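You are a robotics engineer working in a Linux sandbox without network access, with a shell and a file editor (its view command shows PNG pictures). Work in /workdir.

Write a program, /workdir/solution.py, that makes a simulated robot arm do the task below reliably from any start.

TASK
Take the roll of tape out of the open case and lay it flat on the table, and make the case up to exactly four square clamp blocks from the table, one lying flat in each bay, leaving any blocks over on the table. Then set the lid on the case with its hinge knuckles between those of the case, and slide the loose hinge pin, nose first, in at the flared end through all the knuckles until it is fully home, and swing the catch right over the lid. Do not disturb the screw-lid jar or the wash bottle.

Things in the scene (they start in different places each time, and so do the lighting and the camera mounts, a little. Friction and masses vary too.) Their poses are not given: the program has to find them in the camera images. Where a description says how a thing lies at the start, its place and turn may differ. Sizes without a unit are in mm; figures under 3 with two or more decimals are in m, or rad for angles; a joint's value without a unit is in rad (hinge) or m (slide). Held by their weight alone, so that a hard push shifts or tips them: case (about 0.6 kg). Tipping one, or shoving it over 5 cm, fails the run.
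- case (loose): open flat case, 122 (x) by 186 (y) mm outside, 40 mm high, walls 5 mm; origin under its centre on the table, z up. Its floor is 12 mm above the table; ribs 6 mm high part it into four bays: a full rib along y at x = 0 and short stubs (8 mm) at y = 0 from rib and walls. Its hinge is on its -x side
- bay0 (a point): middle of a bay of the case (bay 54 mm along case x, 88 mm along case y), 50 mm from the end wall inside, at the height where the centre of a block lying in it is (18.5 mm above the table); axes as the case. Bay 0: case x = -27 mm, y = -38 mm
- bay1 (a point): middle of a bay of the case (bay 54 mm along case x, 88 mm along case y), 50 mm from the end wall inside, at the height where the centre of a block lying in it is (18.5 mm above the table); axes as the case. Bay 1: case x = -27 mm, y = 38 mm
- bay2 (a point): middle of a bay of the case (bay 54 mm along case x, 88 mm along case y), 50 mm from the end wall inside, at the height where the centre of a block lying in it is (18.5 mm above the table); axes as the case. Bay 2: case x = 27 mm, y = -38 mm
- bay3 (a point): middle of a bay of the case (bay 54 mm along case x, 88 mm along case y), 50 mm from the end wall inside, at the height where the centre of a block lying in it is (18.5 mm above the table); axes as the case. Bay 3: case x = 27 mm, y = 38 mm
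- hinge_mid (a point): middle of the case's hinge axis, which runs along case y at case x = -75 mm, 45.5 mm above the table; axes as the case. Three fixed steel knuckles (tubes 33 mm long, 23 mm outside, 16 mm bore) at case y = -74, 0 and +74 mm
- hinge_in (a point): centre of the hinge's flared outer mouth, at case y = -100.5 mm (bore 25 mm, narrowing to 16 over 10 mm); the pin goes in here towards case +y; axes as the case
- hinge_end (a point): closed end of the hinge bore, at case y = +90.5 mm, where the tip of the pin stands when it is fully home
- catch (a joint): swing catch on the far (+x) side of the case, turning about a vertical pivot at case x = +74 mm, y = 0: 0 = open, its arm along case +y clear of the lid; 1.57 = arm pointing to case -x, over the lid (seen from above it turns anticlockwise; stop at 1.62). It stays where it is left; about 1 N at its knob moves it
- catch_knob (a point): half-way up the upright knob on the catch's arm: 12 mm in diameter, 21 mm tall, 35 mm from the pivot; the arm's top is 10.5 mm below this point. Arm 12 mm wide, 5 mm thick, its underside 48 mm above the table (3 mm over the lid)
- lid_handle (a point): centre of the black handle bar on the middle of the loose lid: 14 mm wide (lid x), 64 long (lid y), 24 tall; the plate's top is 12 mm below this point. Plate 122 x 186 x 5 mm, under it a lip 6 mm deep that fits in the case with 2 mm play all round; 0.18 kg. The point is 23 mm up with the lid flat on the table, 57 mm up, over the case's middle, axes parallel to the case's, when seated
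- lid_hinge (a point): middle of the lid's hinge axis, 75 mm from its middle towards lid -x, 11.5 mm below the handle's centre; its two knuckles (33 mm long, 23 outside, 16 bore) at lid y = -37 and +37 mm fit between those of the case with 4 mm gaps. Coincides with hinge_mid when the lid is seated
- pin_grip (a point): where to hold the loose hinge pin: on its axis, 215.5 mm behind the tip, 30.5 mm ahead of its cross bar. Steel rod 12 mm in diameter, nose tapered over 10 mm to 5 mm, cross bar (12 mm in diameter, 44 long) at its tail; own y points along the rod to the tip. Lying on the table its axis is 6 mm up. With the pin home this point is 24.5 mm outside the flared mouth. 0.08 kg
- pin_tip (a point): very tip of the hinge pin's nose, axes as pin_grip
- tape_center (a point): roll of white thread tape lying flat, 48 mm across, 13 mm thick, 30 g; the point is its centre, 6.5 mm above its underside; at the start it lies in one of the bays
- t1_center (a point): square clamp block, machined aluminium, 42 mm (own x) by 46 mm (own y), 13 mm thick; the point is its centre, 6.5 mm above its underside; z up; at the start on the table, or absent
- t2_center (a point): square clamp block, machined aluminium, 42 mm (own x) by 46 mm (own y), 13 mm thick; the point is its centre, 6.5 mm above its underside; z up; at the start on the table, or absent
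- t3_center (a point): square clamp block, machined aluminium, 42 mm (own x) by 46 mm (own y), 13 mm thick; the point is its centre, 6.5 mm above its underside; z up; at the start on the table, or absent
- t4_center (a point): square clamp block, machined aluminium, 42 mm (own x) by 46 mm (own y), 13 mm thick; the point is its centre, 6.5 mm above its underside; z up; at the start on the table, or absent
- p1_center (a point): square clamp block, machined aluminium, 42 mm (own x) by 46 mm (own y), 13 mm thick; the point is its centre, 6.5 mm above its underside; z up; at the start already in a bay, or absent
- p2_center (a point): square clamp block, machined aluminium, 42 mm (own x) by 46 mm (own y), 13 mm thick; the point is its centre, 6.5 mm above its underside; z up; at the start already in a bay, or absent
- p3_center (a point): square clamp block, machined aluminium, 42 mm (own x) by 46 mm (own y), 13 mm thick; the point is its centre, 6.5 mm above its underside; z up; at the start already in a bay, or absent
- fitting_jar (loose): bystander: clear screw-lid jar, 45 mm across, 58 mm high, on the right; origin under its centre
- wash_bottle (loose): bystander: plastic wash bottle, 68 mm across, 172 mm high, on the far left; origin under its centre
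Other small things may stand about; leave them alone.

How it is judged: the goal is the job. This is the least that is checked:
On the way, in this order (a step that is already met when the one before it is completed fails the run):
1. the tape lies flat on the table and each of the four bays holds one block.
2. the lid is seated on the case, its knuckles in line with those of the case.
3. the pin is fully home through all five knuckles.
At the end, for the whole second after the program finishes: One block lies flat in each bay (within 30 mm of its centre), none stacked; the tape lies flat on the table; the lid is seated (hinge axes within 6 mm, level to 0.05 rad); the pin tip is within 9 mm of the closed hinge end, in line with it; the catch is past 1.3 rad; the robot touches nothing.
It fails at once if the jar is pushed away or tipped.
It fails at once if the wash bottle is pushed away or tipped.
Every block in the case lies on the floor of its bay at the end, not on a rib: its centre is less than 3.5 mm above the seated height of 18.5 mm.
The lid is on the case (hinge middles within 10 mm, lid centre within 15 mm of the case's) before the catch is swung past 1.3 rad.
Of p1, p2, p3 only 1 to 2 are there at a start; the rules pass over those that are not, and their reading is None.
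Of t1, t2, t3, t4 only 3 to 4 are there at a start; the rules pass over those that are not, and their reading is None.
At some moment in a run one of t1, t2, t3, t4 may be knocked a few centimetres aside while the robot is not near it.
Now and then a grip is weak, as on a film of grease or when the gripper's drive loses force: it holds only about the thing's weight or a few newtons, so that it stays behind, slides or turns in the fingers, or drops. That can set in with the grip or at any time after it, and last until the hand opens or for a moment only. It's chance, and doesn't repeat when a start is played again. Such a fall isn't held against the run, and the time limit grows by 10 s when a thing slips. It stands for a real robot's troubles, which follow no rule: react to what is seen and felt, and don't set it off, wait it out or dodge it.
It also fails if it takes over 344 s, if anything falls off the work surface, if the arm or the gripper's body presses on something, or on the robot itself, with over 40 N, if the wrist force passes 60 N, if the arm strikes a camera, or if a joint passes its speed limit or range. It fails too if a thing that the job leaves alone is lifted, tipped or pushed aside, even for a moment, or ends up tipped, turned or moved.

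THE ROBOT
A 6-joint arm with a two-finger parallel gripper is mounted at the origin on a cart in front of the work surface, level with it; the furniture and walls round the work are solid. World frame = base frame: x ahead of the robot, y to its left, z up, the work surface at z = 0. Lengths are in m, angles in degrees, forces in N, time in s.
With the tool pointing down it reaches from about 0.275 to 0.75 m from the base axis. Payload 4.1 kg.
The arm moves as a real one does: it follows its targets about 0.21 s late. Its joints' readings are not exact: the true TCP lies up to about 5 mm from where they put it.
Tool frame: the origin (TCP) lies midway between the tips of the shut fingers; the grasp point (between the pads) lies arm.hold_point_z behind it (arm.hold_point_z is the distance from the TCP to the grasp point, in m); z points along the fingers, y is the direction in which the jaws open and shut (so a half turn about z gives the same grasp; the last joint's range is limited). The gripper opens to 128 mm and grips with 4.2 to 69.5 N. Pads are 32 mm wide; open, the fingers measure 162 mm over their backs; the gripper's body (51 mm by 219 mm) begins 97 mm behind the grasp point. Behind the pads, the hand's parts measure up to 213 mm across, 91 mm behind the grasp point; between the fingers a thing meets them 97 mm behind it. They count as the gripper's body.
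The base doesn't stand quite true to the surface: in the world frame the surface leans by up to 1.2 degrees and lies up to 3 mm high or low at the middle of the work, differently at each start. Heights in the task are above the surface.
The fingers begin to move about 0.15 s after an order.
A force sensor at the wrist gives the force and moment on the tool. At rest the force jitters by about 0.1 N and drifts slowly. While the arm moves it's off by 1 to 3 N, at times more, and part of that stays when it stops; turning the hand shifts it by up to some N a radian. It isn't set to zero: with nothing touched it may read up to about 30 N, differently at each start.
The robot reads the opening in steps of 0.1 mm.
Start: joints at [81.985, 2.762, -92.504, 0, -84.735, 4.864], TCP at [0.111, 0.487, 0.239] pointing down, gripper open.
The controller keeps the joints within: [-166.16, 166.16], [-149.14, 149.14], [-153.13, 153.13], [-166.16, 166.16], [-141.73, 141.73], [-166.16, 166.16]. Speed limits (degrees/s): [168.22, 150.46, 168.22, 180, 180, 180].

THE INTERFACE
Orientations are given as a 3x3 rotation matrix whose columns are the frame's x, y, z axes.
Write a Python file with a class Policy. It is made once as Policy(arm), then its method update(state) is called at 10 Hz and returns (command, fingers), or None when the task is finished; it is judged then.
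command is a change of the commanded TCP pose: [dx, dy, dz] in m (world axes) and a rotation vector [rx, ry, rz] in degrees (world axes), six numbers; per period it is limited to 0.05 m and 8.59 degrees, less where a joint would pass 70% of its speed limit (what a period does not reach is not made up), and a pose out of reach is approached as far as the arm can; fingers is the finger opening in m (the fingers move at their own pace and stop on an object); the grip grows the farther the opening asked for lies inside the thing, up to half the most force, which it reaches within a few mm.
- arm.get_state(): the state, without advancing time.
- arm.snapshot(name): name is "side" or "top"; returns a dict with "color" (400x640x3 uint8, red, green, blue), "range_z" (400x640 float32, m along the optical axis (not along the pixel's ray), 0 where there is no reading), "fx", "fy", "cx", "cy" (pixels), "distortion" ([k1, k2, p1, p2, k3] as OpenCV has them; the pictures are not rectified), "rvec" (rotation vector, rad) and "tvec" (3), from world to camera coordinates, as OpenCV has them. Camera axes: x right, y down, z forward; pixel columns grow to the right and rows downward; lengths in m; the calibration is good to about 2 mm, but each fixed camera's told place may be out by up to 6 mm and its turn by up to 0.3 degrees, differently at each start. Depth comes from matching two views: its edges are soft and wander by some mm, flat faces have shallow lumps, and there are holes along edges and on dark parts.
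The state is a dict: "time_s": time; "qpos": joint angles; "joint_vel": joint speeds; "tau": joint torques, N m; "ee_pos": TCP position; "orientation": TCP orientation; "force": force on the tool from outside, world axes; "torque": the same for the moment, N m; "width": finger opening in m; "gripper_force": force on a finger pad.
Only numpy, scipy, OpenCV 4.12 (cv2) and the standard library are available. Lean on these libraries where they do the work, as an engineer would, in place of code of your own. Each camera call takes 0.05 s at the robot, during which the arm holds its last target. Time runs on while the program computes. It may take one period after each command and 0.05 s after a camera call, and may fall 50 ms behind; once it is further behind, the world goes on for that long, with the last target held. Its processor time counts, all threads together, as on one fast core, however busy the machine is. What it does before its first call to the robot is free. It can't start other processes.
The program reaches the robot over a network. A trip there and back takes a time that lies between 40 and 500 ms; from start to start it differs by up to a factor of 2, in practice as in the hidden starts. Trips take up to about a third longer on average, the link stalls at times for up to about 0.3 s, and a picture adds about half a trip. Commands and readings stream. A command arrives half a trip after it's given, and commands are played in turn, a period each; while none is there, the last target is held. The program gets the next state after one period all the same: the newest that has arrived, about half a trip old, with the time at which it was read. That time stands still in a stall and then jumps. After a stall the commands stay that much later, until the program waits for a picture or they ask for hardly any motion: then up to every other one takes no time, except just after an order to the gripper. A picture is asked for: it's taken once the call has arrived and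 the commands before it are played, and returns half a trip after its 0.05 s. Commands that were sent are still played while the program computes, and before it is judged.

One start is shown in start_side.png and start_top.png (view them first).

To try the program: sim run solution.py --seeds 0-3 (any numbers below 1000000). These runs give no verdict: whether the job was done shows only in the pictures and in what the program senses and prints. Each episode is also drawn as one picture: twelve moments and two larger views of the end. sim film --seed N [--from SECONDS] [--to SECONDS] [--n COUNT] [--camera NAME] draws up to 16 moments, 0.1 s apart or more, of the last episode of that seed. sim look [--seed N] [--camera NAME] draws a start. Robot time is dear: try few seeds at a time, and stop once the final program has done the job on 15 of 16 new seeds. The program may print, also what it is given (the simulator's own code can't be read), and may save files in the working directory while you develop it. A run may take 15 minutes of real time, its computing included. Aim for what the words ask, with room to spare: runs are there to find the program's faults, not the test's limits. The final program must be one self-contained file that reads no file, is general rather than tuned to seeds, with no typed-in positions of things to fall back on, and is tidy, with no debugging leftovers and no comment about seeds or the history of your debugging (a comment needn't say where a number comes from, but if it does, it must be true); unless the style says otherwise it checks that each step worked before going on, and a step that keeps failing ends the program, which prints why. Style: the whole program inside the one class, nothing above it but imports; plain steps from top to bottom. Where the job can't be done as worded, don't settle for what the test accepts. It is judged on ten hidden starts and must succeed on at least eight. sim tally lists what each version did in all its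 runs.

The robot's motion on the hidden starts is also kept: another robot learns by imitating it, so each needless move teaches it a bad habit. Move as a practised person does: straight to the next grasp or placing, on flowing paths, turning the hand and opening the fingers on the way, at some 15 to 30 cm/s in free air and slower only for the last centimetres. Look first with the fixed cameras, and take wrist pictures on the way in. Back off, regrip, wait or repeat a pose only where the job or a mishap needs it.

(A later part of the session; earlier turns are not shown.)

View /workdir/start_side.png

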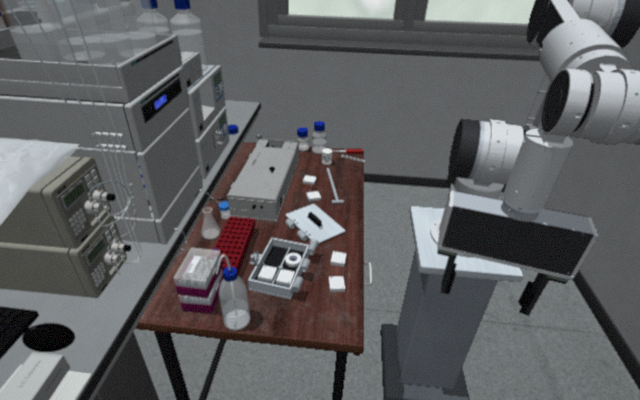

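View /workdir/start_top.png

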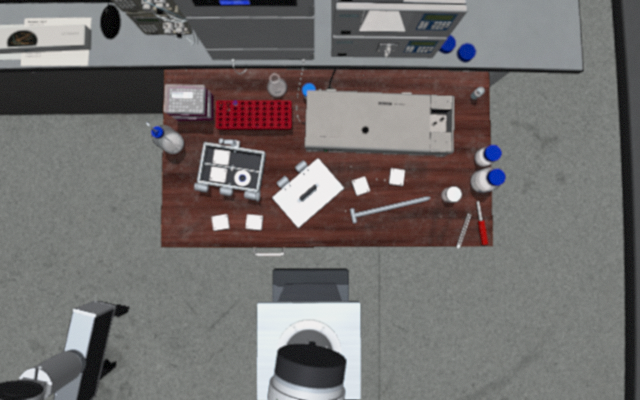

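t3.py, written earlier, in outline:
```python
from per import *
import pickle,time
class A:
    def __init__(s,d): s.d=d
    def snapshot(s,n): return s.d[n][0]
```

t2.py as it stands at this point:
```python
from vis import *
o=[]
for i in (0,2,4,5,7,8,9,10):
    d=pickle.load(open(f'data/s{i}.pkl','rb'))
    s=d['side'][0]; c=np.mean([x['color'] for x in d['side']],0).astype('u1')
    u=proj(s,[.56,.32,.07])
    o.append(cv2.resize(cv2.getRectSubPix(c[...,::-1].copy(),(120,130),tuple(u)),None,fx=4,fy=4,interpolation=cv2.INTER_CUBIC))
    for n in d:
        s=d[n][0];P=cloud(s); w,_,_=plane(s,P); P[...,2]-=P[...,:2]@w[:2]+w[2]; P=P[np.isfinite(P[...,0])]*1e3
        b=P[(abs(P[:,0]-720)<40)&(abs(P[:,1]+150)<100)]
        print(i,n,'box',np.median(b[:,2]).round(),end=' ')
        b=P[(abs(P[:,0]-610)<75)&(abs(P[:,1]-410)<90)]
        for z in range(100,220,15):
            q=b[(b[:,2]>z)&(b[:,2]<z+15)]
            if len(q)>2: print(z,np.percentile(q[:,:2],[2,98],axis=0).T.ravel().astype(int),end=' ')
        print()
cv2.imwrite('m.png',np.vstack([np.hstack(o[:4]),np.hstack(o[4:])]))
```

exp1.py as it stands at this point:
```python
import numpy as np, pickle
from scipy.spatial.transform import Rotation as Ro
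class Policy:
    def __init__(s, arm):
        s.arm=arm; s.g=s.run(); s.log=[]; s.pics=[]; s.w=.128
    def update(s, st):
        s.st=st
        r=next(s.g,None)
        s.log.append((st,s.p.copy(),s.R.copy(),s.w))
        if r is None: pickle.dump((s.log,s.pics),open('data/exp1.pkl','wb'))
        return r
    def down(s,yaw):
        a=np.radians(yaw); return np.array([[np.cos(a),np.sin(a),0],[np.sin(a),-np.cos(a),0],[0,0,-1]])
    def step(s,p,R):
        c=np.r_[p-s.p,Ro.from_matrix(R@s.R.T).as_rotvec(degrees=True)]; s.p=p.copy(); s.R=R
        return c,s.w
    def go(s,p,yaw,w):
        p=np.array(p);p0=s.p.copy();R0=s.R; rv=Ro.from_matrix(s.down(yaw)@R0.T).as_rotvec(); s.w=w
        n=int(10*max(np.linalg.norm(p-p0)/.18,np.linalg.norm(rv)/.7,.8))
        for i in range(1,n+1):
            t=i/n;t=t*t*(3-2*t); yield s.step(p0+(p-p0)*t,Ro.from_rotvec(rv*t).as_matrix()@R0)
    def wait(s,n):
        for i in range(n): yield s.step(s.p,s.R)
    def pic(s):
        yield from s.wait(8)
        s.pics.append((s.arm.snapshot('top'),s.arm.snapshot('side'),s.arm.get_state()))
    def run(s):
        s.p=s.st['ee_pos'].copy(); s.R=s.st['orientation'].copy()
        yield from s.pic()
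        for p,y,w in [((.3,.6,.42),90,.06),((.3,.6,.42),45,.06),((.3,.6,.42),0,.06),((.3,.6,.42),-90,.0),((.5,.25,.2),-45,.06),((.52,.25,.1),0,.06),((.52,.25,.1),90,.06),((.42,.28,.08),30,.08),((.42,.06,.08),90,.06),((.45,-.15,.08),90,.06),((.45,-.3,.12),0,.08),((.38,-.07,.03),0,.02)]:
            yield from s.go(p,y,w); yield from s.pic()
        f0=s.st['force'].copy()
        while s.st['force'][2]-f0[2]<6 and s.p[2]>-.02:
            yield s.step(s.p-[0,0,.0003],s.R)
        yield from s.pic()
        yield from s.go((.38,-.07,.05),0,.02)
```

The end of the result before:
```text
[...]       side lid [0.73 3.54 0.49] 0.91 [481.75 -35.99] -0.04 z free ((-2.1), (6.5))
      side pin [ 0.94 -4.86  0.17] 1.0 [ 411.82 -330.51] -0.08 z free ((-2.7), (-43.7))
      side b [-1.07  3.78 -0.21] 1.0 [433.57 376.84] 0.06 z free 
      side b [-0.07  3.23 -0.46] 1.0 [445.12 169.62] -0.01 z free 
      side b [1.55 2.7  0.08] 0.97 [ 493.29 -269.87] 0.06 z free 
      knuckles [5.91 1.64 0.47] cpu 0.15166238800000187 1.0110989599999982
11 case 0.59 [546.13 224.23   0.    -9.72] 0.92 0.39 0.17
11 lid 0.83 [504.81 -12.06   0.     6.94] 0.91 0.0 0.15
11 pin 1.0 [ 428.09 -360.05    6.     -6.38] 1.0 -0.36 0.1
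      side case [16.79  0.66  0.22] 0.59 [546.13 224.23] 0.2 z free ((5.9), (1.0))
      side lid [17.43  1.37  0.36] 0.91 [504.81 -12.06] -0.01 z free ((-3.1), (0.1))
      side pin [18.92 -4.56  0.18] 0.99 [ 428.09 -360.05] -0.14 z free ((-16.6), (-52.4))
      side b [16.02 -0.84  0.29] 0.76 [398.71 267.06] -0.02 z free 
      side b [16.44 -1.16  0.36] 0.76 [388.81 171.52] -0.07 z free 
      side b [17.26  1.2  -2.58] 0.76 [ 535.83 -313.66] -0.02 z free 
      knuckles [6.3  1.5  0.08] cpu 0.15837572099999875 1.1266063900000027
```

```bash
cd /workdir; cat > t4.py <<'E'
from t3 import *
acc={}; pat=[]; patl=[]; patp=[]; pats=[]
def rectify(p,pic,P,z,xr,yr,sc=4):
    X,Y=np.meshgrid(np.arange(xr[1],xr[0],-1/sc),np.arange(yr[1],yr[0],-1/sc),indexing='ij')
    u=p.project(pic.camera,p.apply(P,np.stack([X,Y,X*0+z],-1).reshape(-1,3))).reshape(*X.shape,2).astype('f4')
    return cv2.remap(pic.color[...,::-1].copy(),u,None,cv2.INTER_CUBIC)
def grid(im,xr,yr,sc=4):
    im=im.astype('u1').copy()
    for x in range(xr[0],xr[1],10):
        for y in range(yr[0],yr[1],10): cv2.circle(im,((yr[1]-y)*sc,(xr[1]-x)*sc),2 if x%50==0 and y%50==0 else 1,(0,0,255) if x*y==0 else (0,200,0),-1)
    return im
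if __name__=='__main__':
  for i in range(12):
    d=pickle.load(open(f'data/s{i}.pkl','rb')); p=Per(A(d))
    top=p.picture('top'); p.survey(top)
    sc,P=next(p.search(top,np.vstack([p.case_rim,p.case_knuckles])[::3],top.inset>48,np.arange(-30,30,3),0)); f=p.fit([top],p.case_rim,P)
    m=f.matches[0]
    for ax,val in ((0,61),(0,56),(0,-56),(0,-61),(1,93),(1,88),(1,-88),(1,-93)):
        k=abs(m.points[:,ax]-val)<.01; acc.setdefault((ax,val),[]).append(np.median(f.res[k]))
    pat.append(rectify(p,top,f.pose,45,(-100,100),(-120,120)))
    sc,P=next(p.search(top,np.vstack([p.lid_plate[::3],p.lid_knuckles,p.lid_handle]),top.inset>48,np.arange(0,360,3),0)); f=p.fit([top],p.lid_plate,P)
    patl.append(rectify(p,top,f.pose,11,(-100,100),(-120,120)))
    sc,P=next(p.search(top,p.pin_edges[::2],(top.inset>4)&(top.inset<13)&(top.points[...,2]<16),np.arange(0,360,2),6)); f=p.fit([top],p.pin_edges,P)
    patp.append(rectify(p,top,f.pose,0,(-40,40),(-140,340)))
  for k in acc: print(k,np.array(acc[k]),np.mean(acc[k]).round(2))
  cv2.imwrite('m.png',np.vstack([np.hstack([grid(np.mean(a,0),(-100,100),(-120,120)) for a in (pat,patl)]),grid(np.mean(patp,0),(-40,40),(-140,340))]))
E
python3 t4.py
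cat > exp2.py <<'E'
E
python3 - <<'E'
s=open('/workdir/exp1.py').read()
s=s[:s.index("        for p,y,w in")]+'''        for p,y,w in [((.5,.27,.1),8,.06),((.55,.18,.085),-6,.06),((.53,.22,.085),84,.03),((.42,.1,.085),40,.08),((.48,-.0,.085),100,.06),((.5,-.2,.085),20,.06),((.42,-.3,.085),80,.05)]:
            yield from s.go(p,y,w); yield from s.pic()
        for xy in ((.585,-.2),(.355,.1)) if abs(s.pics[0][0]['tvec'][0]+.00368)<1e-4 else ((.59,-.13),(.37,.05)):
            yield from s.go((*xy,.085),85,.0)
            yield from s.go((*xy,.014),85,.0); yield from s.pic()
            f0=s.st['force'].copy()
            while s.st['force'][2]-f0[2]<2 and s.p[2]>-.02:
                yield s.step(s.p-[0,0,.00025],s.R)
            print(s.st['ee_pos'],s.st['force']-f0); s.pics[-1]+=(s.st['ee_pos'],)
            yield from s.go((*xy,.085),85,.0)
'''
s=s.replace("'data/exp1.pkl'","'data/exp2_%.4f.pkl'%abs(s.pics[0][0]['tvec'][0])")
open('/workdir/exp2.py','w').write(s)
E
sim run exp2.py --seeds 2,3,7; ls data
```

View /workdir/m.png

```text
(0, 61) [0.38 0.45 0.46 0.37 0.32 0.36 0.37 0.41 0.47 0.45 0.38 0.45] 0.41
(0, 56) [0.43 0.47 0.35 0.39 0.38 0.39 0.49 0.33 0.39 0.47 0.52 0.43] 0.42
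(0, -56) [0.37 0.38 0.25 0.35 0.34 0.41 0.3  0.24 0.27 0.29 0.45 0.19] 0.32
(0, -61) [0.31 0.34 0.34 0.35 0.29 0.32 0.31 0.32 0.35 0.23 0.26 0.4 ] 0.32
(1, 93) [0.34 0.39 0.3  0.35 0.35 0.27 0.29 0.32 0.5  0.26 0.33 0.48] 0.35
(1, 88) [0.64 0.55 0.41 0.61 0.55 0.43 0.54 0.32 0.45 0.48 0.65 0.46] 0.51
(1, -88) [0.52 0.5  0.56 0.48 0.6  0.5  0.57 0.46 0.42 0.56 0.61 0.41] 0.51
(1, -93) [0.26 0.36 0.32 0.33 0.32 0.41 0.29 0.39 0.39 0.27 0.32 0.41] 0.34
seed 2: ran (50.08 s)
  peaks (forces smoothed over 0.04 s; joint_speed as a share of its limit): {'wrist_N': 35.68, 'joint_speed': 0.43}
  printed:
    [ 0.5851065  -0.19947913 -0.0064478 ] [-0.26936195  0.60540765  5.71733139]
    [ 0.35510701  0.10052089 -0.00181112] [-1.92098559 -0.42159605 12.83723052]
seed 3: ran (50.77 s)
  peaks (forces smoothed over 0.04 s; joint_speed as a share of its limit): {'wrist_N': 28.01, 'joint_speed': 0.42}
  printed:
    [ 0.59029327 -0.12951879 -0.0031981 ] [-0.64002856  0.74502445  3.73034451]
    [ 0.37007351  0.05053039 -0.00676198] [-1.27639578  0.92593709  9.15168562]
seed 7: ran (49.53 s)
  peaks (forces smoothed over 0.04 s; joint_speed as a share of its limit): {'wrist_N': 36.78, 'joint_speed': 0.43}
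  printed:
    [ 0.59017679 -0.12994548 -0.00274139] [-0.84067758  0.50312659  3.1930194 ]
    [ 0.37002381  0.05006956 -0.00097296] [-1.55586847 -0.00947806  7.98946835]
seed 2 drawn, picture: /workdir/pics/film_16_2.png
seed 3 drawn, picture: /workdir/pics/film_16_3.png
seed 7 drawn, picture: /workdir/pics/film_16_7.png
3 run
exp1.pkl
exp2_0.0037.pkl
exp2_0.0132.pkl
exp2_0.0357.pkl
s0.pkl
s1.pkl
s10.pkl
s11.pkl
s2.pkl
s3.pkl
s4.pkl
s5.pkl
s6.pkl
s7.pkl
s8.pkl
s9.pkl
```

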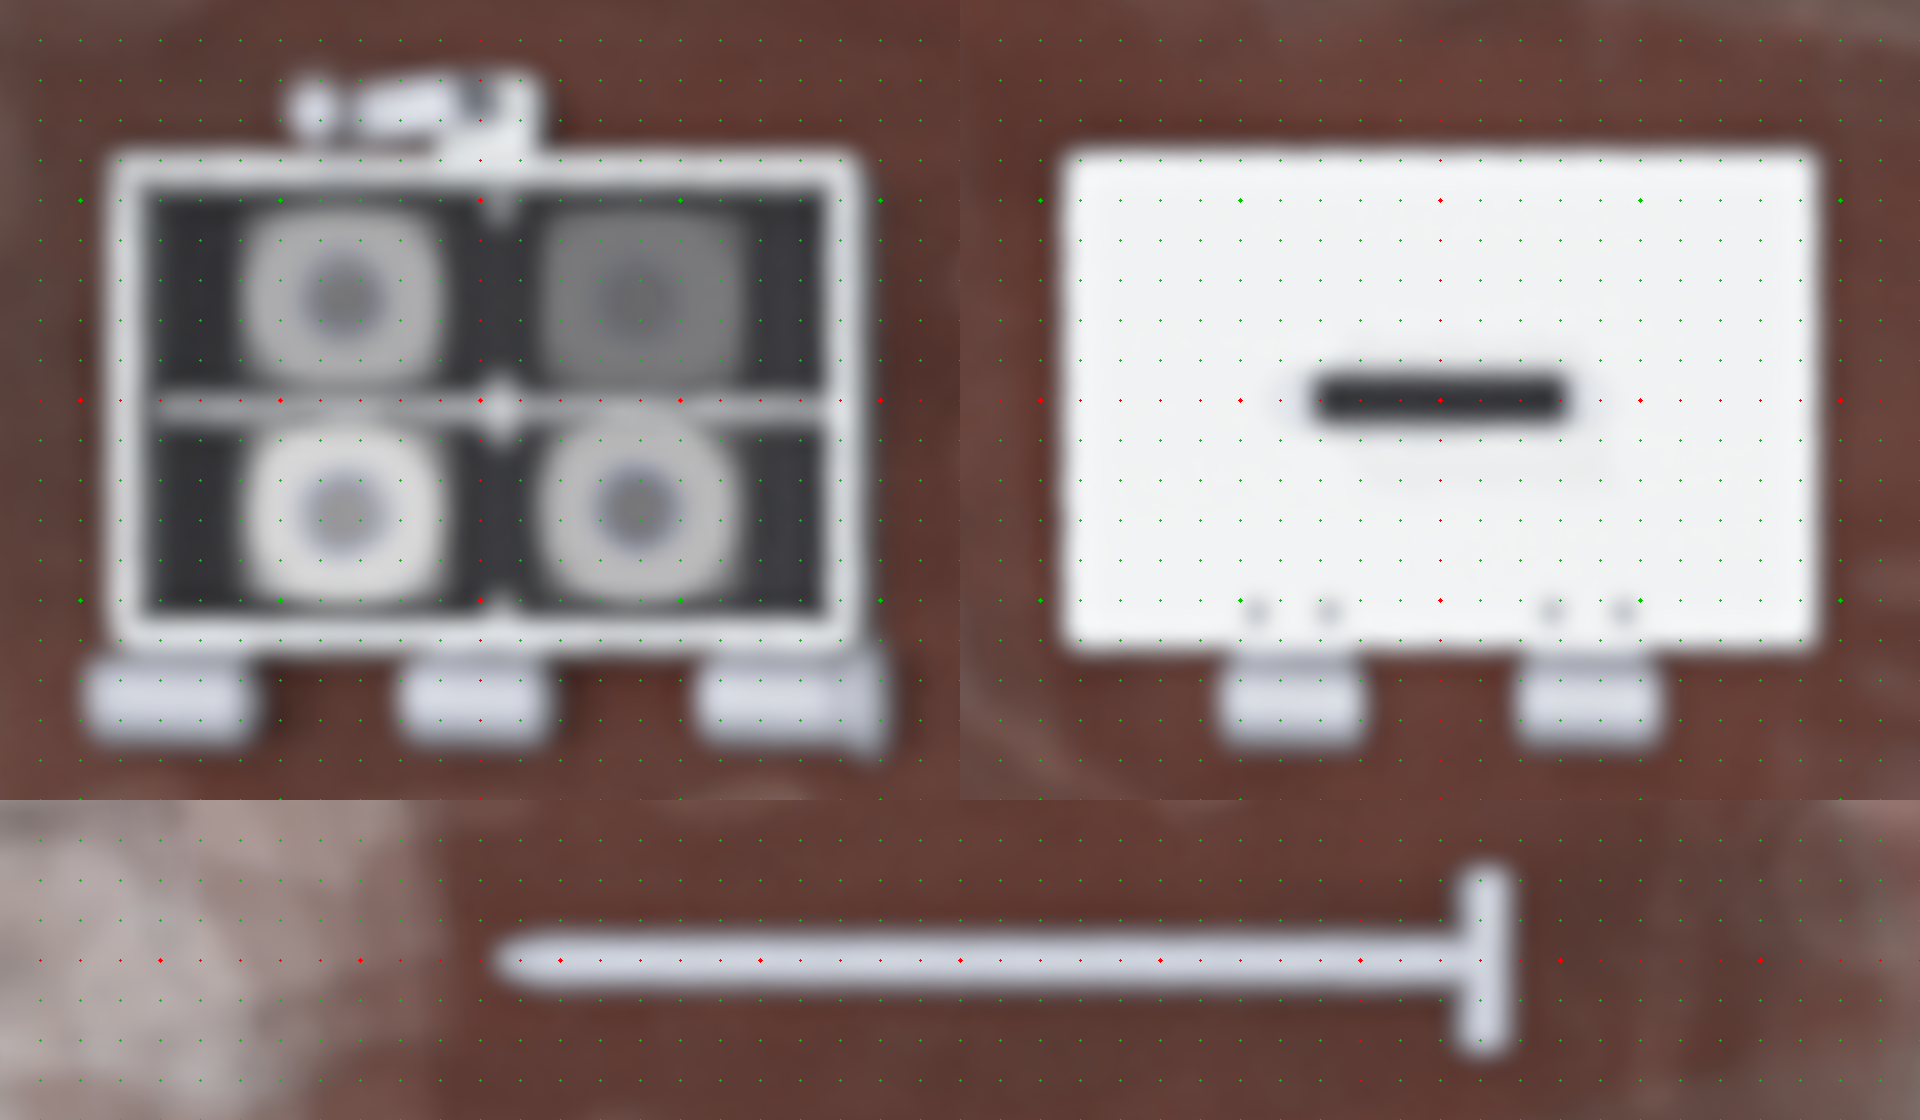

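```bash
cd /workdir; cat > t5.py <<'E'
from t3 import *
from t4 import grid
import glob
def setup(t,s):
    d={'top':[t],'side':[s]}; p=Per(A(d)); top,side=p.picture('top'),p.picture('side'); p.survey(top)
    sc,P=next(p.search(top,np.vstack([p.case_rim,p.case_knuckles])[::3],top.inset>48,np.arange(-30,30,3),0)); C=p.fit([top],p.case_rim,P).pose
    sc,P=next(p.search(top,np.vstack([p.lid_plate[::3],p.lid_knuckles,p.lid_handle]),top.inset>48,np.arange(0,360,3),0)); L=p.fit([top],p.lid_plate,P).pose
    def pl(m,P):
        m=m@P[:3,:3].T; m[:,0]+=P[:3,3]; return m
    f=p.fit([side],np.vstack([p.case_rim,pl(p.lid_plate,np.linalg.inv(C)@L)]),C,reach=8,spread=(10,10,0,.3,0,0))
    side.camera.pose=C@np.linalg.inv(f.pose)@side.camera.pose
    return p,d
def hand(p,w=25.5,e=109.5,t=208.5,pe=103,pb=122,bb=112):
    E=p.edges
    g={'long':E([(w,32,t),(w,e,t)]),'long2':E([(-w,e,t),(-w,32,t)]),'end':E([(w,e,t),(-w,e,t)]),
       'pv1':E([(w,pe,t),(w,pe,pb)],(1,0,0)),'pb':E([(w,pe,pb),(w,-pe,pb)],(1,0,0)),'pv2':E([(w,-pe,pb),(w,-pe,t)],(1,0,0))}
    return {k:np.vstack([m,m*[-1,-1,1]]) for k,m in g.items()}
if __name__=='__main__':
  obs=[]
  for fn in sorted(glob.glob('data/exp*.pkl')):
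    log,pics=pickle.load(open(fn,'rb')); p,d=setup(*pics[0][:2]); print(fn)
    for k in pics:
        d['top'][0],d['side'][0],st=k[:3]; top,side=p.picture('top'),p.picture('side')
        H=np.eye(4); H[:3,:3]=st['orientation']@np.diag([1,-1,-1]); H[:3,3]=st['ee_pos']*1e3; H=np.linalg.inv(top.camera.table)@H
        g=hand(p); f=p.fit([top,side],np.vstack(list(g.values())),H,spread=(10,10,10,.5,0,0),reach=7)
        # depth of the top face
        dz=[]
        for pic in (top,side):
            q=p.apply(np.linalg.inv(f.pose),p.cloud(pic)); m=(abs(q[...,0])<16)&(abs(q[...,1])<100)&(abs(q[...,1])>42)&(abs(q[...,2]-208.5)<12)
            dz.append(np.median(q[m][:,2])-208.5 if m.sum()>20 else np.nan)
        print(v(H)[:4].round(),(v(f.pose)-v(H))[:4],round(f.support,2),[len(m.points) for m in f.matches],round(f.res.std(),2),np.array(dz),
           'touch z',(p.apply(np.linalg.inv(top.camera.table),k[3]*1e3)[2]+f.pose[2,3]-H[2,3]).round(2) if len(k)>3 else '')
        obs.append((p,f))
  # shape bundle
  def res(x):
    w,e,t,pe,pb,wp=x[:6]; out=[]
    for i,(p,f) in enumerate(obs):
        c=x[6+6*i:12+6*i]; P=f.pose@p.frame(*c)
        for m in f.matches:
            q=m.points.copy(); o=m.points; istop=abs(o[:,2]-208.5)<.01
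            q[:,0]*=np.where(istop,w,wp)/25.5; q[:,1]*=np.where(istop,e/109.5,pe/103); q[:,2]=pb+(o[:,2]-122)/86.5*(t-pb)
            out.append(((p.project(m.camera,p.apply(P,q))-m.pixels)*m.normals).sum(1))
        out.append(c*[.01,.01,.05,.5,2,2])
    return np.concatenate(out)
  x=np.r_[25.5,109.5,208.5,103,122,25.5,np.zeros(6*len(obs))]
  r=least_squares(res,x,loss='cauchy',f_scale=.3,max_nfev=12); print(r.x[:6],np.median(abs(r.fun))); print(r.x[6:].reshape(-1,6))
E
OMP_NUM_THREADS=1 python3 t5.py
```

```text
data/exp1.pkl
[107. 488. 231.  77.] [ 0.82  3.28  9.7  -0.35] 0.72 [121, 168] 0.72 [-1.65  1.07] touch z 
[292. 602. 417.  90.] [ 1.28  0.09 10.14  0.01] 0.73 [62, 164] 0.88 [ nan 1.08] touch z 
[292. 602. 417.  45.] [ 0.98 -0.17 10.02  0.21] 0.72 [63, 156] 0.73 [-1.43  1.57] touch z 
[292. 602. 417.  -0.] [-4.51  5.81  1.58  0.11] 0.46 [29, 40] 1.01 [ 6.79 10.52] touch z 
[292. 602. 417. -90.] [ 1.18 -0.27  9.94 -0.01] 0.71 [62, 166] 0.92 [ nan 1.41] touch z 
[496. 251. 202. -45.] [-2.4   4.64  8.11 -0.01] 0.77 [75, 173] 0.6 [-1.06  0.58] touch z 
[518. 251. 103.  -0.] [-1.82  2.89  8.16 -0.41] 0.56 [46, 48] 0.45 [-1.26  2.85] touch z 
[518. 251. 103.  90.] [-2.12  5.07  8.04 -0.21] 0.7 [81, 174] 0.6 [-1.27  0.59] touch z 
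[419. 281.  81.  30.] [-2.52  4.09  7.11 -0.32] 0.7 [47, 152] 0.58 [-0.97  2.45] touch z 
[419.  61.  81.  90.] [-2.4   6.61  6.45 -0.57] 0.83 [78, 179] 0.57 [-0.49  0.28] touch z 
[ 449. -149.   82.   90.] [-3.11  6.53  5.04 -0.53] 0.94 [51, 184] 0.41 [ 1.33 -0.44] touch z 
[ 448. -299.  123.   -0.] [-4.67  6.29 10.35  0.93] 0.4 [28, 7] 0.49 [  nan -3.38] touch z 
[380. -69.  31.  -0.] [ -5.59  -7.27 -82.03  -1.01] 0.79 [19, 22] 0.28 [nan nan] touch z 
[381. -70.  10.  -0.] [ -3.83  -4.02 -59.55  -1.06] 0.71 [11, 21] 0.39 [nan nan] touch z 
data/exp2_0.0037.pkl
[112. 491. 228.  77.] [ 7.14 -1.47 13.78  0.11] 0.79 [129, 182] 0.69 [-1.98 -0.17] touch z 
[501. 272.  93.   8.] [ 6.53 -1.76 13.99  0.32] 0.64 [39, 42] 0.55 [-2.71  1.12] touch z 
[551. 182.  80.  -6.] [ 6.09 -1.29 13.06  0.15] 0.57 [45, 57] 0.59 [-1.34  1.37] touch z 
[530. 222.  79.  84.] [ 5.36  0.27 13.97 -0.57] 0.78 [68, 174] 0.51 [-1.78 -1.02] touch z 
[420. 102.  81.  40.] [ 4.42  3.79 14.46 -0.34] 0.74 [35, 157] 0.58 [-2.96 -2.23] touch z 
[480.   2.  83. 100.] [ 4.87  1.13 12.15 -0.21] 0.76 [79, 157] 0.55 [-2.38 -0.4 ] touch z 
[ 500. -198.   86.   20.] [ 3.98  0.32 14.2   0.09] 0.65 [33, 68] 0.65 [-3.67 -2.36] touch z 
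[ 420. -298.   88.   80.] [ 4.29  2.89 11.17 -0.76] 0.72 [19, 139] 0.48 [  nan -2.45] touch z 
[ 585. -199.   15.   85.] [ 4.55  1.07 12.22 -0.34] 0.8 [36, 153] 0.55 [-0.96 -1.5 ] touch z 5.8
[355. 101.  11.  85.] [ 5.94  2.08 12.5  -0.92] 0.8 [64, 167] 0.44 [-1.13 -1.25] touch z 6.66
data/exp2_0.0132.pkl
[116. 487. 241.  77.] [ 4.18 -8.21 11.62  0.04] 0.72 [131, 163] 0.7 [-0.87  0.05] touch z 
[502. 271.  97.   8.] [  5.27   0.85 -38.31   0.3 ] 0.36 [19, 14] 0.89 [  nan -0.62] touch z 
[552. 181.  82.  -6.] [ 2.48 -7.07 12.58 -0.32] 0.67 [47, 52] 0.7 [-0.22  0.4 ] touch z 
[532. 221.  82.  84.] [ 0.96 -5.23 12.33 -0.35] 0.62 [67, 162] 0.74 [ 0.09 -0.35] touch z 
[422. 101.  84.  40.] [ 1.19 -4.56 12.25 -0.24] 0.85 [47, 158] 0.47 [-0.62 -0.38] touch z 
[482.   1.  83. 100.] [ 1.55 -5.12 11.77  0.09] 0.74 [81, 181] 0.78 [ 0.95 -0.02] touch z 
[ 502. -199.   83.   20.] [ 0.65 -5.09 15.21  0.07] 0.64 [30, 44] 0.47 [-0.61 -2.12] touch z 
[ 422. -299.   85.   80.] [ 1.47 -3.55 12.5  -0.1 ] 0.95 [22, 180] 0.37 [  nan -0.39] touch z 
[ 590. -129.   10.   85.] [ 1.36 -4.26 12.76  0.33] 0.76 [35, 184] 0.67 [0.9 0.7] touch z 5.43
[370.  50.  14.  85.] [ 2.11 -4.71 11.95 -0.58] 0.84 [58, 173] 0.47 [ 0.21 -0.54] touch z 4.56
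data/exp2_0.0357.pkl
[115. 492. 234.  77.] [ 1.93 -3.34  6.48 -0.21] 0.71 [120, 166] 0.7 [-0.1   0.88] touch z 
[501. 272.  94.   8.] [  1.08   4.86 -21.72   0.76] 0.49 [22, 22] 0.69 [ nan 3.07] touch z 
[551. 182.  80.  -6.] [ 3.06 -2.1   9.28 -0.57] 0.68 [47, 52] 0.59 [-1.31  0.63] touch z 
[531. 222.  80.  84.] [ 1.37 -0.35  8.85 -0.19] 0.64 [71, 172] 0.82 [-0.57 -0.2 ] touch z 
[421. 102.  83.  40.] [ 1.36  0.9   8.14 -0.16] 0.71 [42, 160] 0.67 [-0.52 -0.48] touch z 
[481.   2.  84. 100.] [ 1.79 -0.26  6.97 -0.29] 0.79 [84, 183] 0.61 [-0.44  0.3 ] touch z 
[ 501. -198.   88.   20.] [ 1.25 -1.4   9.1   0.34] 0.64 [33, 50] 0.57 [-0.57 -1.28] touch z 
[ 421. -298.   90.   80.] [ 1.52 -0.58  5.7  -0.25] 0.98 [23, 184] 0.37 [ nan 1.04] touch z 
[ 590. -130.   14.   85.] [2.85 0.56 8.05 0.03] 0.75 [37, 180] 0.66 [2.47 0.08] touch z 5.2
[370.  50.  14.  85.] [ 2.26  0.59  6.23 -0.39] 0.59 [54, 176] 0.72 [0.54 0.57] touch z 5.06
[ 23.07 109.34 208.81 103.37 120.31  25.48] 0.1474114612775123
[[ 0.41  1.44  0.62  0.17  0.49 -0.31]
 [ 1.23  0.72  1.1   0.16  0.3  -0.42]
 [ 0.36  1.37  0.41 -0.22  0.6  -0.25]
 [ 0.16 -0.06  0.16  0.43  0.11  0.49]
 [-0.92 -1.25  0.66 -0.11 -0.42  0.55]
 [ 0.35  0.73  0.38 -0.13  0.25  0.13]
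 [-0.08 -0.04 -0.1  -0.18  0.   -0.03]
 [-0.22  0.01  0.17  0.22  0.06 -0.29]
 [-0.65  0.13  0.16  0.09  0.12  0.22]
 [-0.06 -0.06  0.34  0.47 -0.01 -0.41]
 [ 0.   -0.21  0.13  0.39 -0.05 -0.47]
 [-0.12 -0.    0.07 -0.83 -0.03 -0.05]
 [-0.26 -0.05  0.05 -0.09  0.02 -0.57]
 [-0.27 -0.06  0.05 -0.25  0.03 -0.44]
 [ 0.78  0.86  0.86 -0.11  0.33 -0.38]
 [-0.25 -0.01 -0.03 -0.5   0.01 -0.22]
 [-0.43  0.01 -0.23 -0.43  0.03 -0.14]
 [ 0.13 -0.18 -0.1   0.28 -0.01 -0.53]
 [-0.44 -0.35 -1.36 -0.02  0.37 -0.36]
 [-0.26 -0.06  0.19 -0.28 -0.05 -0.36]
 [-0.23 -0.2  -1.23 -0.34  0.01  0.03]
 [-0.25 -0.17 -0.06  0.02 -0.   -0.38]
 [-0.37 -0.42 -0.8  -0.17 -0.03 -0.63]
 [-0.2  -0.13 -0.04  0.58 -0.01 -0.4 ]
 [-0.32  0.58  0.92  0.3   0.2   0.02]
 [ 0.24 -0.05  0.03  0.23  0.02  0.43]
 [-0.22 -0.08 -0.49  0.13  0.02 -0.38]
 [-0.2   0.02  0.1   0.25  0.08 -0.39]
 [-0.64 -0.03 -0.49 -0.09  0.28 -0.14]
 [-0.18 -0.15  0.18  0.17 -0.09 -0.31]
 [ 0.12  0.03 -0.92 -0.71  0.14  0.15]
 [-0.18 -0.41 -0.43 -0.13 -0.04 -0.71]
 [-0.05 -0.18 -0.25  0.04 -0.05 -0.7 ]
 [-0.37  0.15 -0.26  0.3   0.04 -0.45]
 [ 0.01 -0.14  0.95  0.26 -0.03 -0.11]
 [ 0.26  0.    0.09  0.06 -0.01  0.53]
 [-0.26 -0.03 -0.54  0.33  0.04 -0.39]
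 [ 0.09 -0.68  0.18  0.26 -0.13 -0.52]
 [-0.04 -0.47 -0.81  0.05  0.2  -0.39]
 [-0.14 -0.52  0.3   0.06 -0.27 -0.27]
 [ 0.14  0.01 -0.93 -0.75  0.13  0.04]
 [-0.19 -0.72 -0.39 -0.06 -0.17 -0.66]
 [-0.12 -0.43 -0.26 -0.1  -0.22 -0.72]
 [ 0.11 -0.7   0.31  0.43 -0.17 -0.5 ]]
```

```bash
cd /workdir; python3 - <<'E'
s=open('t5.py').read()
a=s.index("def hand"); b=s.index("if __name__")
s=s[:a]+'''W,E_,T,PE,PB,WP=23,109.3,214.2,103.4,125.7,25.5
def hand(p,w=W,e=E_,t=T,pe=PE,pb=PB,wp=WP):
    E=p.edges
    g={'long':E([(w,32,t),(w,pe,t)]),'long2':E([(-w,pe,t),(-w,32,t)]),'end':E([(w,e,t),(-w,e,t)]),
       'pv1':E([(wp,pe,t),(wp,pe,pb)],(1,0,0)),'pb':E([(wp,pe,pb),(wp,-pe,pb)],(1,0,0)),'pv2':E([(wp,-pe,pb),(wp,-pe,t)],(1,0,0))}
    return {k:np.vstack([m,m*[-1,-1,1]]) for k,m in g.items()}
'''+s[b:]
s=s.replace("print(fn)","print(fn); off=None").replace("g=hand(p); f=p.fit([top,side],np.vstack(list(g.values())),H,spread=(10,10,10,.5,0,0),reach=7)","g=hand(p); f=p.fit([top,side],np.vstack(list(g.values())),H if off is None else p.frame(*off)@H,spread=(10,10,10,.2,0,0) if off is None else (2,2,2,.2,0,0),reach=9 if off is None else 2.5); off=f.pose[:3,3]-H[:3,3]")
a=s.index("  def res(x)")
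s=s[:a]+'''  def res(x):
    w,e,t,pe,pb,wp,te=x[:7]; out=[]
    for i,(p,f) in enumerate(obs):
        c=x[7+4*i:11+4*i]; P=f.pose@p.frame(*c)
        for m in f.matches:
            q=m.points.copy(); o=m.points; istop=abs(o[:,2]-T)<.01; isend=abs(abs(o[:,1])-E_)<.01
            q[:,0]*=np.where(istop,w/W,wp/WP); q[:,1]*=np.where(istop,e/E_,pe/PE); q[:,2]=pb+(o[:,2]-PB)/(T-PB)*(np.where(isend,te,t)-pb)
            out.append(((p.project(m.camera,p.apply(P,q))-m.pixels)*m.normals).sum(1))
        out.append(c*[.01,.01,.05,.5])
    return np.concatenate(out)
  x=np.r_[W,E_,T,PE,PB,WP,T,np.zeros(4*len(obs))]
  r=least_squares(res,x,loss='cauchy',f_scale=.3,max_nfev=12); print(r.x[:7],np.median(abs(r.fun)))
'''
open('t5.py','w').write(s)
E
OMP_NUM_THREADS=1 python3 t5.py
```

```text
data/exp1.pkl
[107. 488. 231.  77.] [ 0.72  2.62  4.83 -0.1 ] 0.89 [117, 163] 0.47 [3.19 5.94] touch z 
[292. 602. 417.  90.] [1.52 0.18 5.97 0.46] 0.87 [62, 160] 0.52 [ nan 5.25] touch z 
[292. 602. 417.  45.] [ 0.82 -1.22  4.83  0.38] 0.87 [63, 151] 0.54 [3.76 6.72] touch z 
[292. 602. 417.  -0.] [ 1.87 -1.54  6.17  0.1 ] 0.76 [25, 61] 0.78 [2.23 5.95] touch z 
[292. 602. 417. -90.] [ 1.41 -0.23  5.73  0.44] 0.85 [62, 159] 0.57 [ nan 5.62] touch z 
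[496. 251. 202. -45.] [-1.83  3.79  2.95 -0.2 ] 0.99 [68, 167] 0.31 [4.12 5.76] touch z 
[518. 251. 103.  -0.] [-1.94  2.76  2.76 -0.56] 0.98 [41, 41] 0.16 [4.2  8.25] touch z 
[518. 251. 103.  90.] [-1.93  3.73  2.82  0.05] 0.92 [74, 169] 0.46 [3.96 5.88] touch z 
[419. 281.  81.  30.] [-2.3   3.83  1.69 -0.16] 0.91 [42, 147] 0.39 [4.44 7.8 ] touch z 
[419.  61.  81.  90.] [-2.26  4.99  1.14 -0.11] 0.96 [71, 172] 0.38 [4.83 5.68] touch z 
[ 449. -149.   82.   90.] [-2.91  4.75 -0.28 -0.14] 0.98 [43, 176] 0.31 [6.46 4.93] touch z 
[ 448. -299.  123.   -0.] [-4.77  6.17  4.49 -0.03] 0.41 [23, 5] 0.16 [ nan 2.41] touch z 
[380. -69.  31.  -0.] [-2.3   5.08 -1.04 -0.86] 0.83 [39, 28] 0.19 [5.76 7.39] touch z 
[381. -70.  10.  -0.] [-2.63  4.93 -0.46 -0.44] 0.89 [38, 33] 0.19 [5.27 8.83] touch z 
data/exp2_0.0037.pkl
[112. 491. 228.  77.] [ 7.07 -2.12  9.15  0.19] 0.94 [124, 175] 0.45 [2.64 4.47] touch z 
[501. 272.  93.   8.] [ 5.57 -1.94  8.76 -0.1 ] 0.86 [36, 39] 0.25 [2.58 6.35] touch z 
[551. 182.  80.  -6.] [ 5.03 -1.38  7.75 -0.23] 0.92 [42, 48] 0.24 [4.   6.72] touch z 
[530. 222.  79.  84.] [ 5.41 -1.53  8.3  -0.18] 0.95 [62, 168] 0.26 [3.75 4.62] touch z 
[420. 102.  81.  40.] [ 4.43  0.34  7.18 -0.15] 0.84 [32, 151] 0.34 [4.38 5.08] touch z 
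[480.   2.  83. 100.] [ 5.03 -0.64  6.72 -0.5 ] 0.87 [71, 151] 0.3 [3.02 5.37] touch z 
[ 500. -198.   86.   20.] [ 3.71 -1.68  3.52 -0.05] 0.86 [28, 58] 0.21 [7.03 8.36] touch z 
[ 420. -298.   88.   80.] [ 4.24  0.23  5.36 -0.54] 0.74 [18, 136] 0.44 [ nan 3.93] touch z 
[ 585. -199.   15.   85.] [ 4.74 -1.67  5.83 -0.42] 0.83 [33, 148] 0.45 [4.65 5.26] touch z -0.59
[355. 101.  11.  85.] [ 5.89  0.45  7.01 -0.28] 0.88 [58, 160] 0.31 [4.34 4.34] touch z 1.17
data/exp2_0.0132.pkl
[116. 487. 241.  77.] [ 4.09 -8.41  7.09  0.25] 0.88 [126, 162] 0.51 [3.67 4.58] touch z 
[502. 271.  97.   8.] [ 1.28 -7.49  6.22 -0.32] 0.81 [44, 27] 0.37 [5.65 6.1 ] touch z 
[552. 181.  82.  -6.] [ 0.78 -7.21  6.44 -0.09] 0.79 [41, 47] 0.48 [5.94 6.55] touch z 
[532. 221.  82.  84.] [ 1.22 -6.81  6.71 -0.02] 0.79 [61, 161] 0.68 [5.72 5.29] touch z 
[422. 101.  84.  40.] [ 0.98 -6.06  6.4  -0.18] 0.91 [42, 152] 0.31 [5.25 5.42] touch z 
[482.   1.  83. 100.] [ 1.93 -6.77  6.47  0.35] 0.8 [76, 172] 0.7 [6.26 5.46] touch z 
[ 502. -199.   83.   20.] [ 0.41 -6.78  5.19 -0.12] 0.72 [25, 29] 0.22 [9.33 7.94] touch z 
[ 422. -299.   85.   80.] [ 1.2  -6.22  6.69 -0.18] 0.96 [27, 172] 0.32 [ nan 5.76] touch z 
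[ 590. -129.   10.   85.] [ 1.45 -6.5   6.83  0.38] 0.84 [32, 176] 0.63 [6.35 6.71] touch z -0.49
[370.  50.  14.  85.] [ 2.01 -6.32  6.35 -0.08] 0.87 [52, 167] 0.52 [5.67 5.17] touch z -1.04
data/exp2_0.0357.pkl
[115. 492. 234.  77.] [ 1.79 -3.84  1.94  0.05] 0.89 [116, 162] 0.44 [4.44 5.42] touch z 
[501. 272.  94.   8.] [ 1.18 -2.5   3.16 -0.2 ] 0.93 [42, 36] 0.22 [4.5  6.94] touch z 
[551. 182.  80.  -6.] [ 1.22 -2.29  3.22 -0.21] 0.85 [42, 48] 0.26 [4.72 6.76] touch z 
[531. 222.  80.  84.] [ 1.54 -2.23  3.22  0.02] 0.81 [65, 167] 0.76 [5.08 5.52] touch z 
[421. 102.  83.  40.] [ 1.23 -1.71  1.61 -0.02] 0.86 [39, 151] 0.4 [6.1 6.1] touch z 
[481.   2.  84. 100.] [ 2.07 -1.4   1.79 -0.31] 0.92 [74, 176] 0.54 [4.72 5.51] touch z 
[ 501. -198.   88.   20.] [ 0.95 -3.04 -0.54 -0.03] 0.81 [27, 46] 0.33 [8.8  8.36] touch z 
[ 421. -298.   90.   80.] [ 1.31 -3.19 -0.06 -0.36] 0.98 [19, 176] 0.31 [ nan 7.11] touch z 
[ 590. -130.   14.   85.] [ 2.9  -1.42  2.31  0.21] 0.81 [31, 172] 0.62 [7.45 5.92] touch z -0.54
[370.  50.  14.  85.] [ 1.86 -1.17  0.82  0.06] 0.72 [49, 172] 0.73 [5.88 6.16] touch z -0.35
[ 22.91 109.31 214.32 103.37 125.71  25.73 214.21] 0.14858125492370294
```

```bash
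cd /workdir; cat > t6.py <<'E'
from t5 import *
from t4 import rectify
o=[]
for i in range(12):
    d=pickle.load(open(f'data/s{i}.pkl','rb')); p,_=setup(d['top'][0],d['side'][0])
    top=p.picture('top'); side=p.picture('side'); p.survey(top)
    sc,P=next(p.search(top,np.vstack([p.case_rim,p.case_knuckles])[::3],top.inset>48,np.arange(-30,30,3),0)); f=p.fit([top],p.case_rim,P)
    o.append(np.vstack([grid(rectify(p,c,f.pose,z,(50,90),(-10,50),5),(50,90),(-10,50),5) for c,z in ((top,74),(top,53),(side,74))]))
cv2.imwrite('m.png',np.vstack([np.hstack(o[:6]),np.hstack(o[6:])]))
log,pics=pickle.load(open('data/exp2_0.0037.pkl','rb'))
for a,b in zip(log,log[1:]):
    if b[0]['time_s']-a[0]['time_s']>.5: print(((b[0]['ee_pos']-prev[1])*1e3), Rotation.from_matrix(b[0]['orientation']@prev[2].T).as_rotvec(degrees=True), b[0]['force'],b[0]['qpos'])
    prev=a
E
python3 t6.py
```

View /workdir/m.png

```text
[0. 0. 0.] [ 0. -0. -0.] [ -0.41  -3.62 -14.33] [ 81.98   2.78 -92.57   0.   -84.74   4.86]
[0.13 0.51 0.76] [ 0.01 -0.09  0.  ] [ -0.09  -3.75 -14.12] [ 32.71  18.01 -91.93  -0.04 -69.97  24.72]
[0.17 0.49 0.84] [-0.01 -0.1   0.  ] [ -1.07  -3.58 -14.23] [ 22.4   20.37 -90.84  -0.05 -68.7   28.41]
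[0.12 0.53 0.71] [ 0.09 -0.01  0.  ] [ -0.27  -4.18 -14.51] [ 26.77  19.72 -91.67   0.08 -68.56 -57.26]
[0.13 0.54 0.69] [ 0.06 -0.07  0.  ] [ -0.3   -3.96 -14.46] [  19.06   -1.75 -115.88    0.04  -65.79  -20.95]
[0.11 0.52 0.73] [0.09 0.02 0.  ] [ -0.12  -3.59 -14.19] [   5.06    5.84 -108.05    0.09  -66.11  -94.98]
[0.11 0.53 0.72] [ 0.03 -0.08  0.  ] [ -0.47  -3.53 -14.61] [-17.27  14.45 -98.21   0.06 -67.28 -37.29]
[0.1  0.51 0.73] [ 0.08 -0.01  0.  ] [ -0.41  -3.98 -14.14] [ -30.83   11.23 -102.      0.09  -66.8  -110.86]
[0.12 0.53 0.73] [ 0.09 -0.01 -0.  ] [ -0.11  -3.83 -14.  ] [-14.95  30.69 -86.07   0.1  -63.25 -99.99]
[0.09 0.54 0.73] [ 0.09 -0.   -0.01] [ -0.42  -3.81 -14.48] [  22.32   -5.65 -129.18    0.1   -56.43  -62.72]
```

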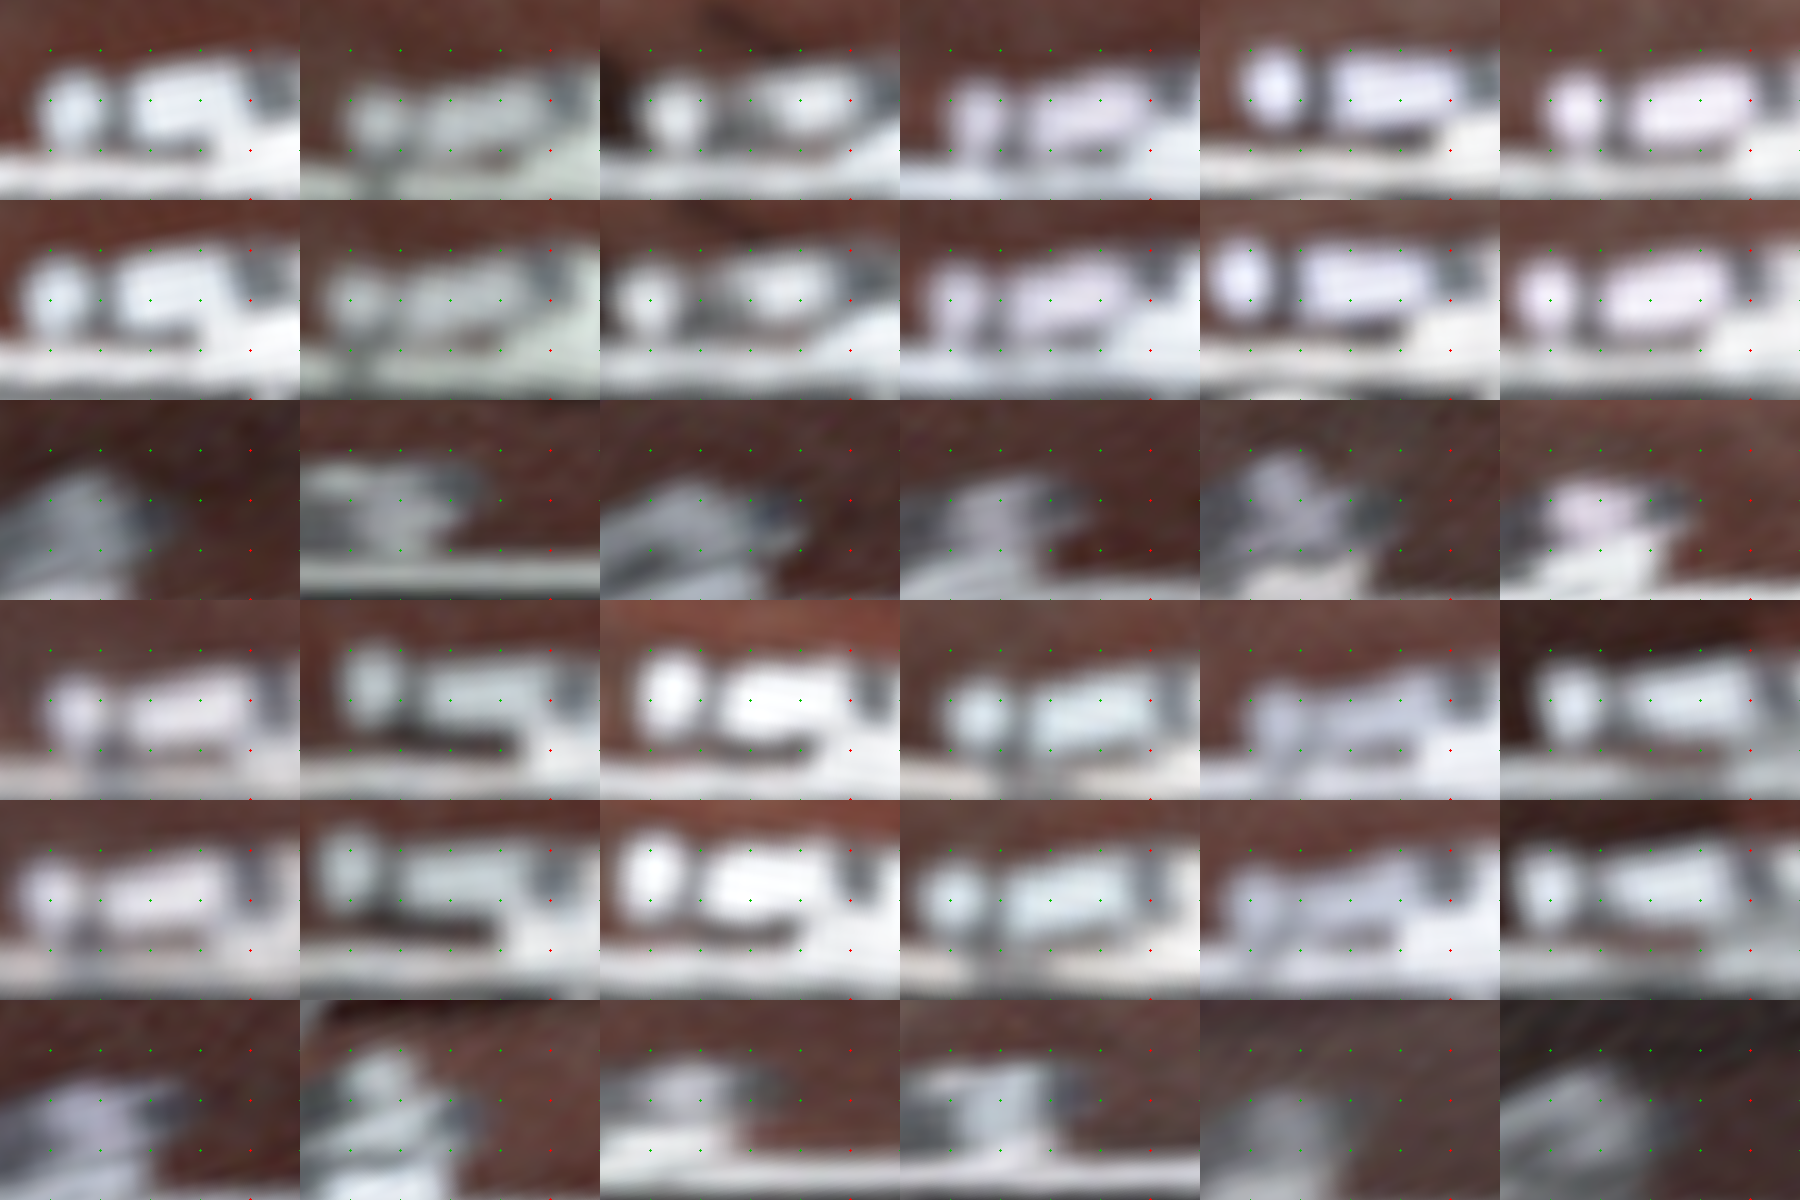

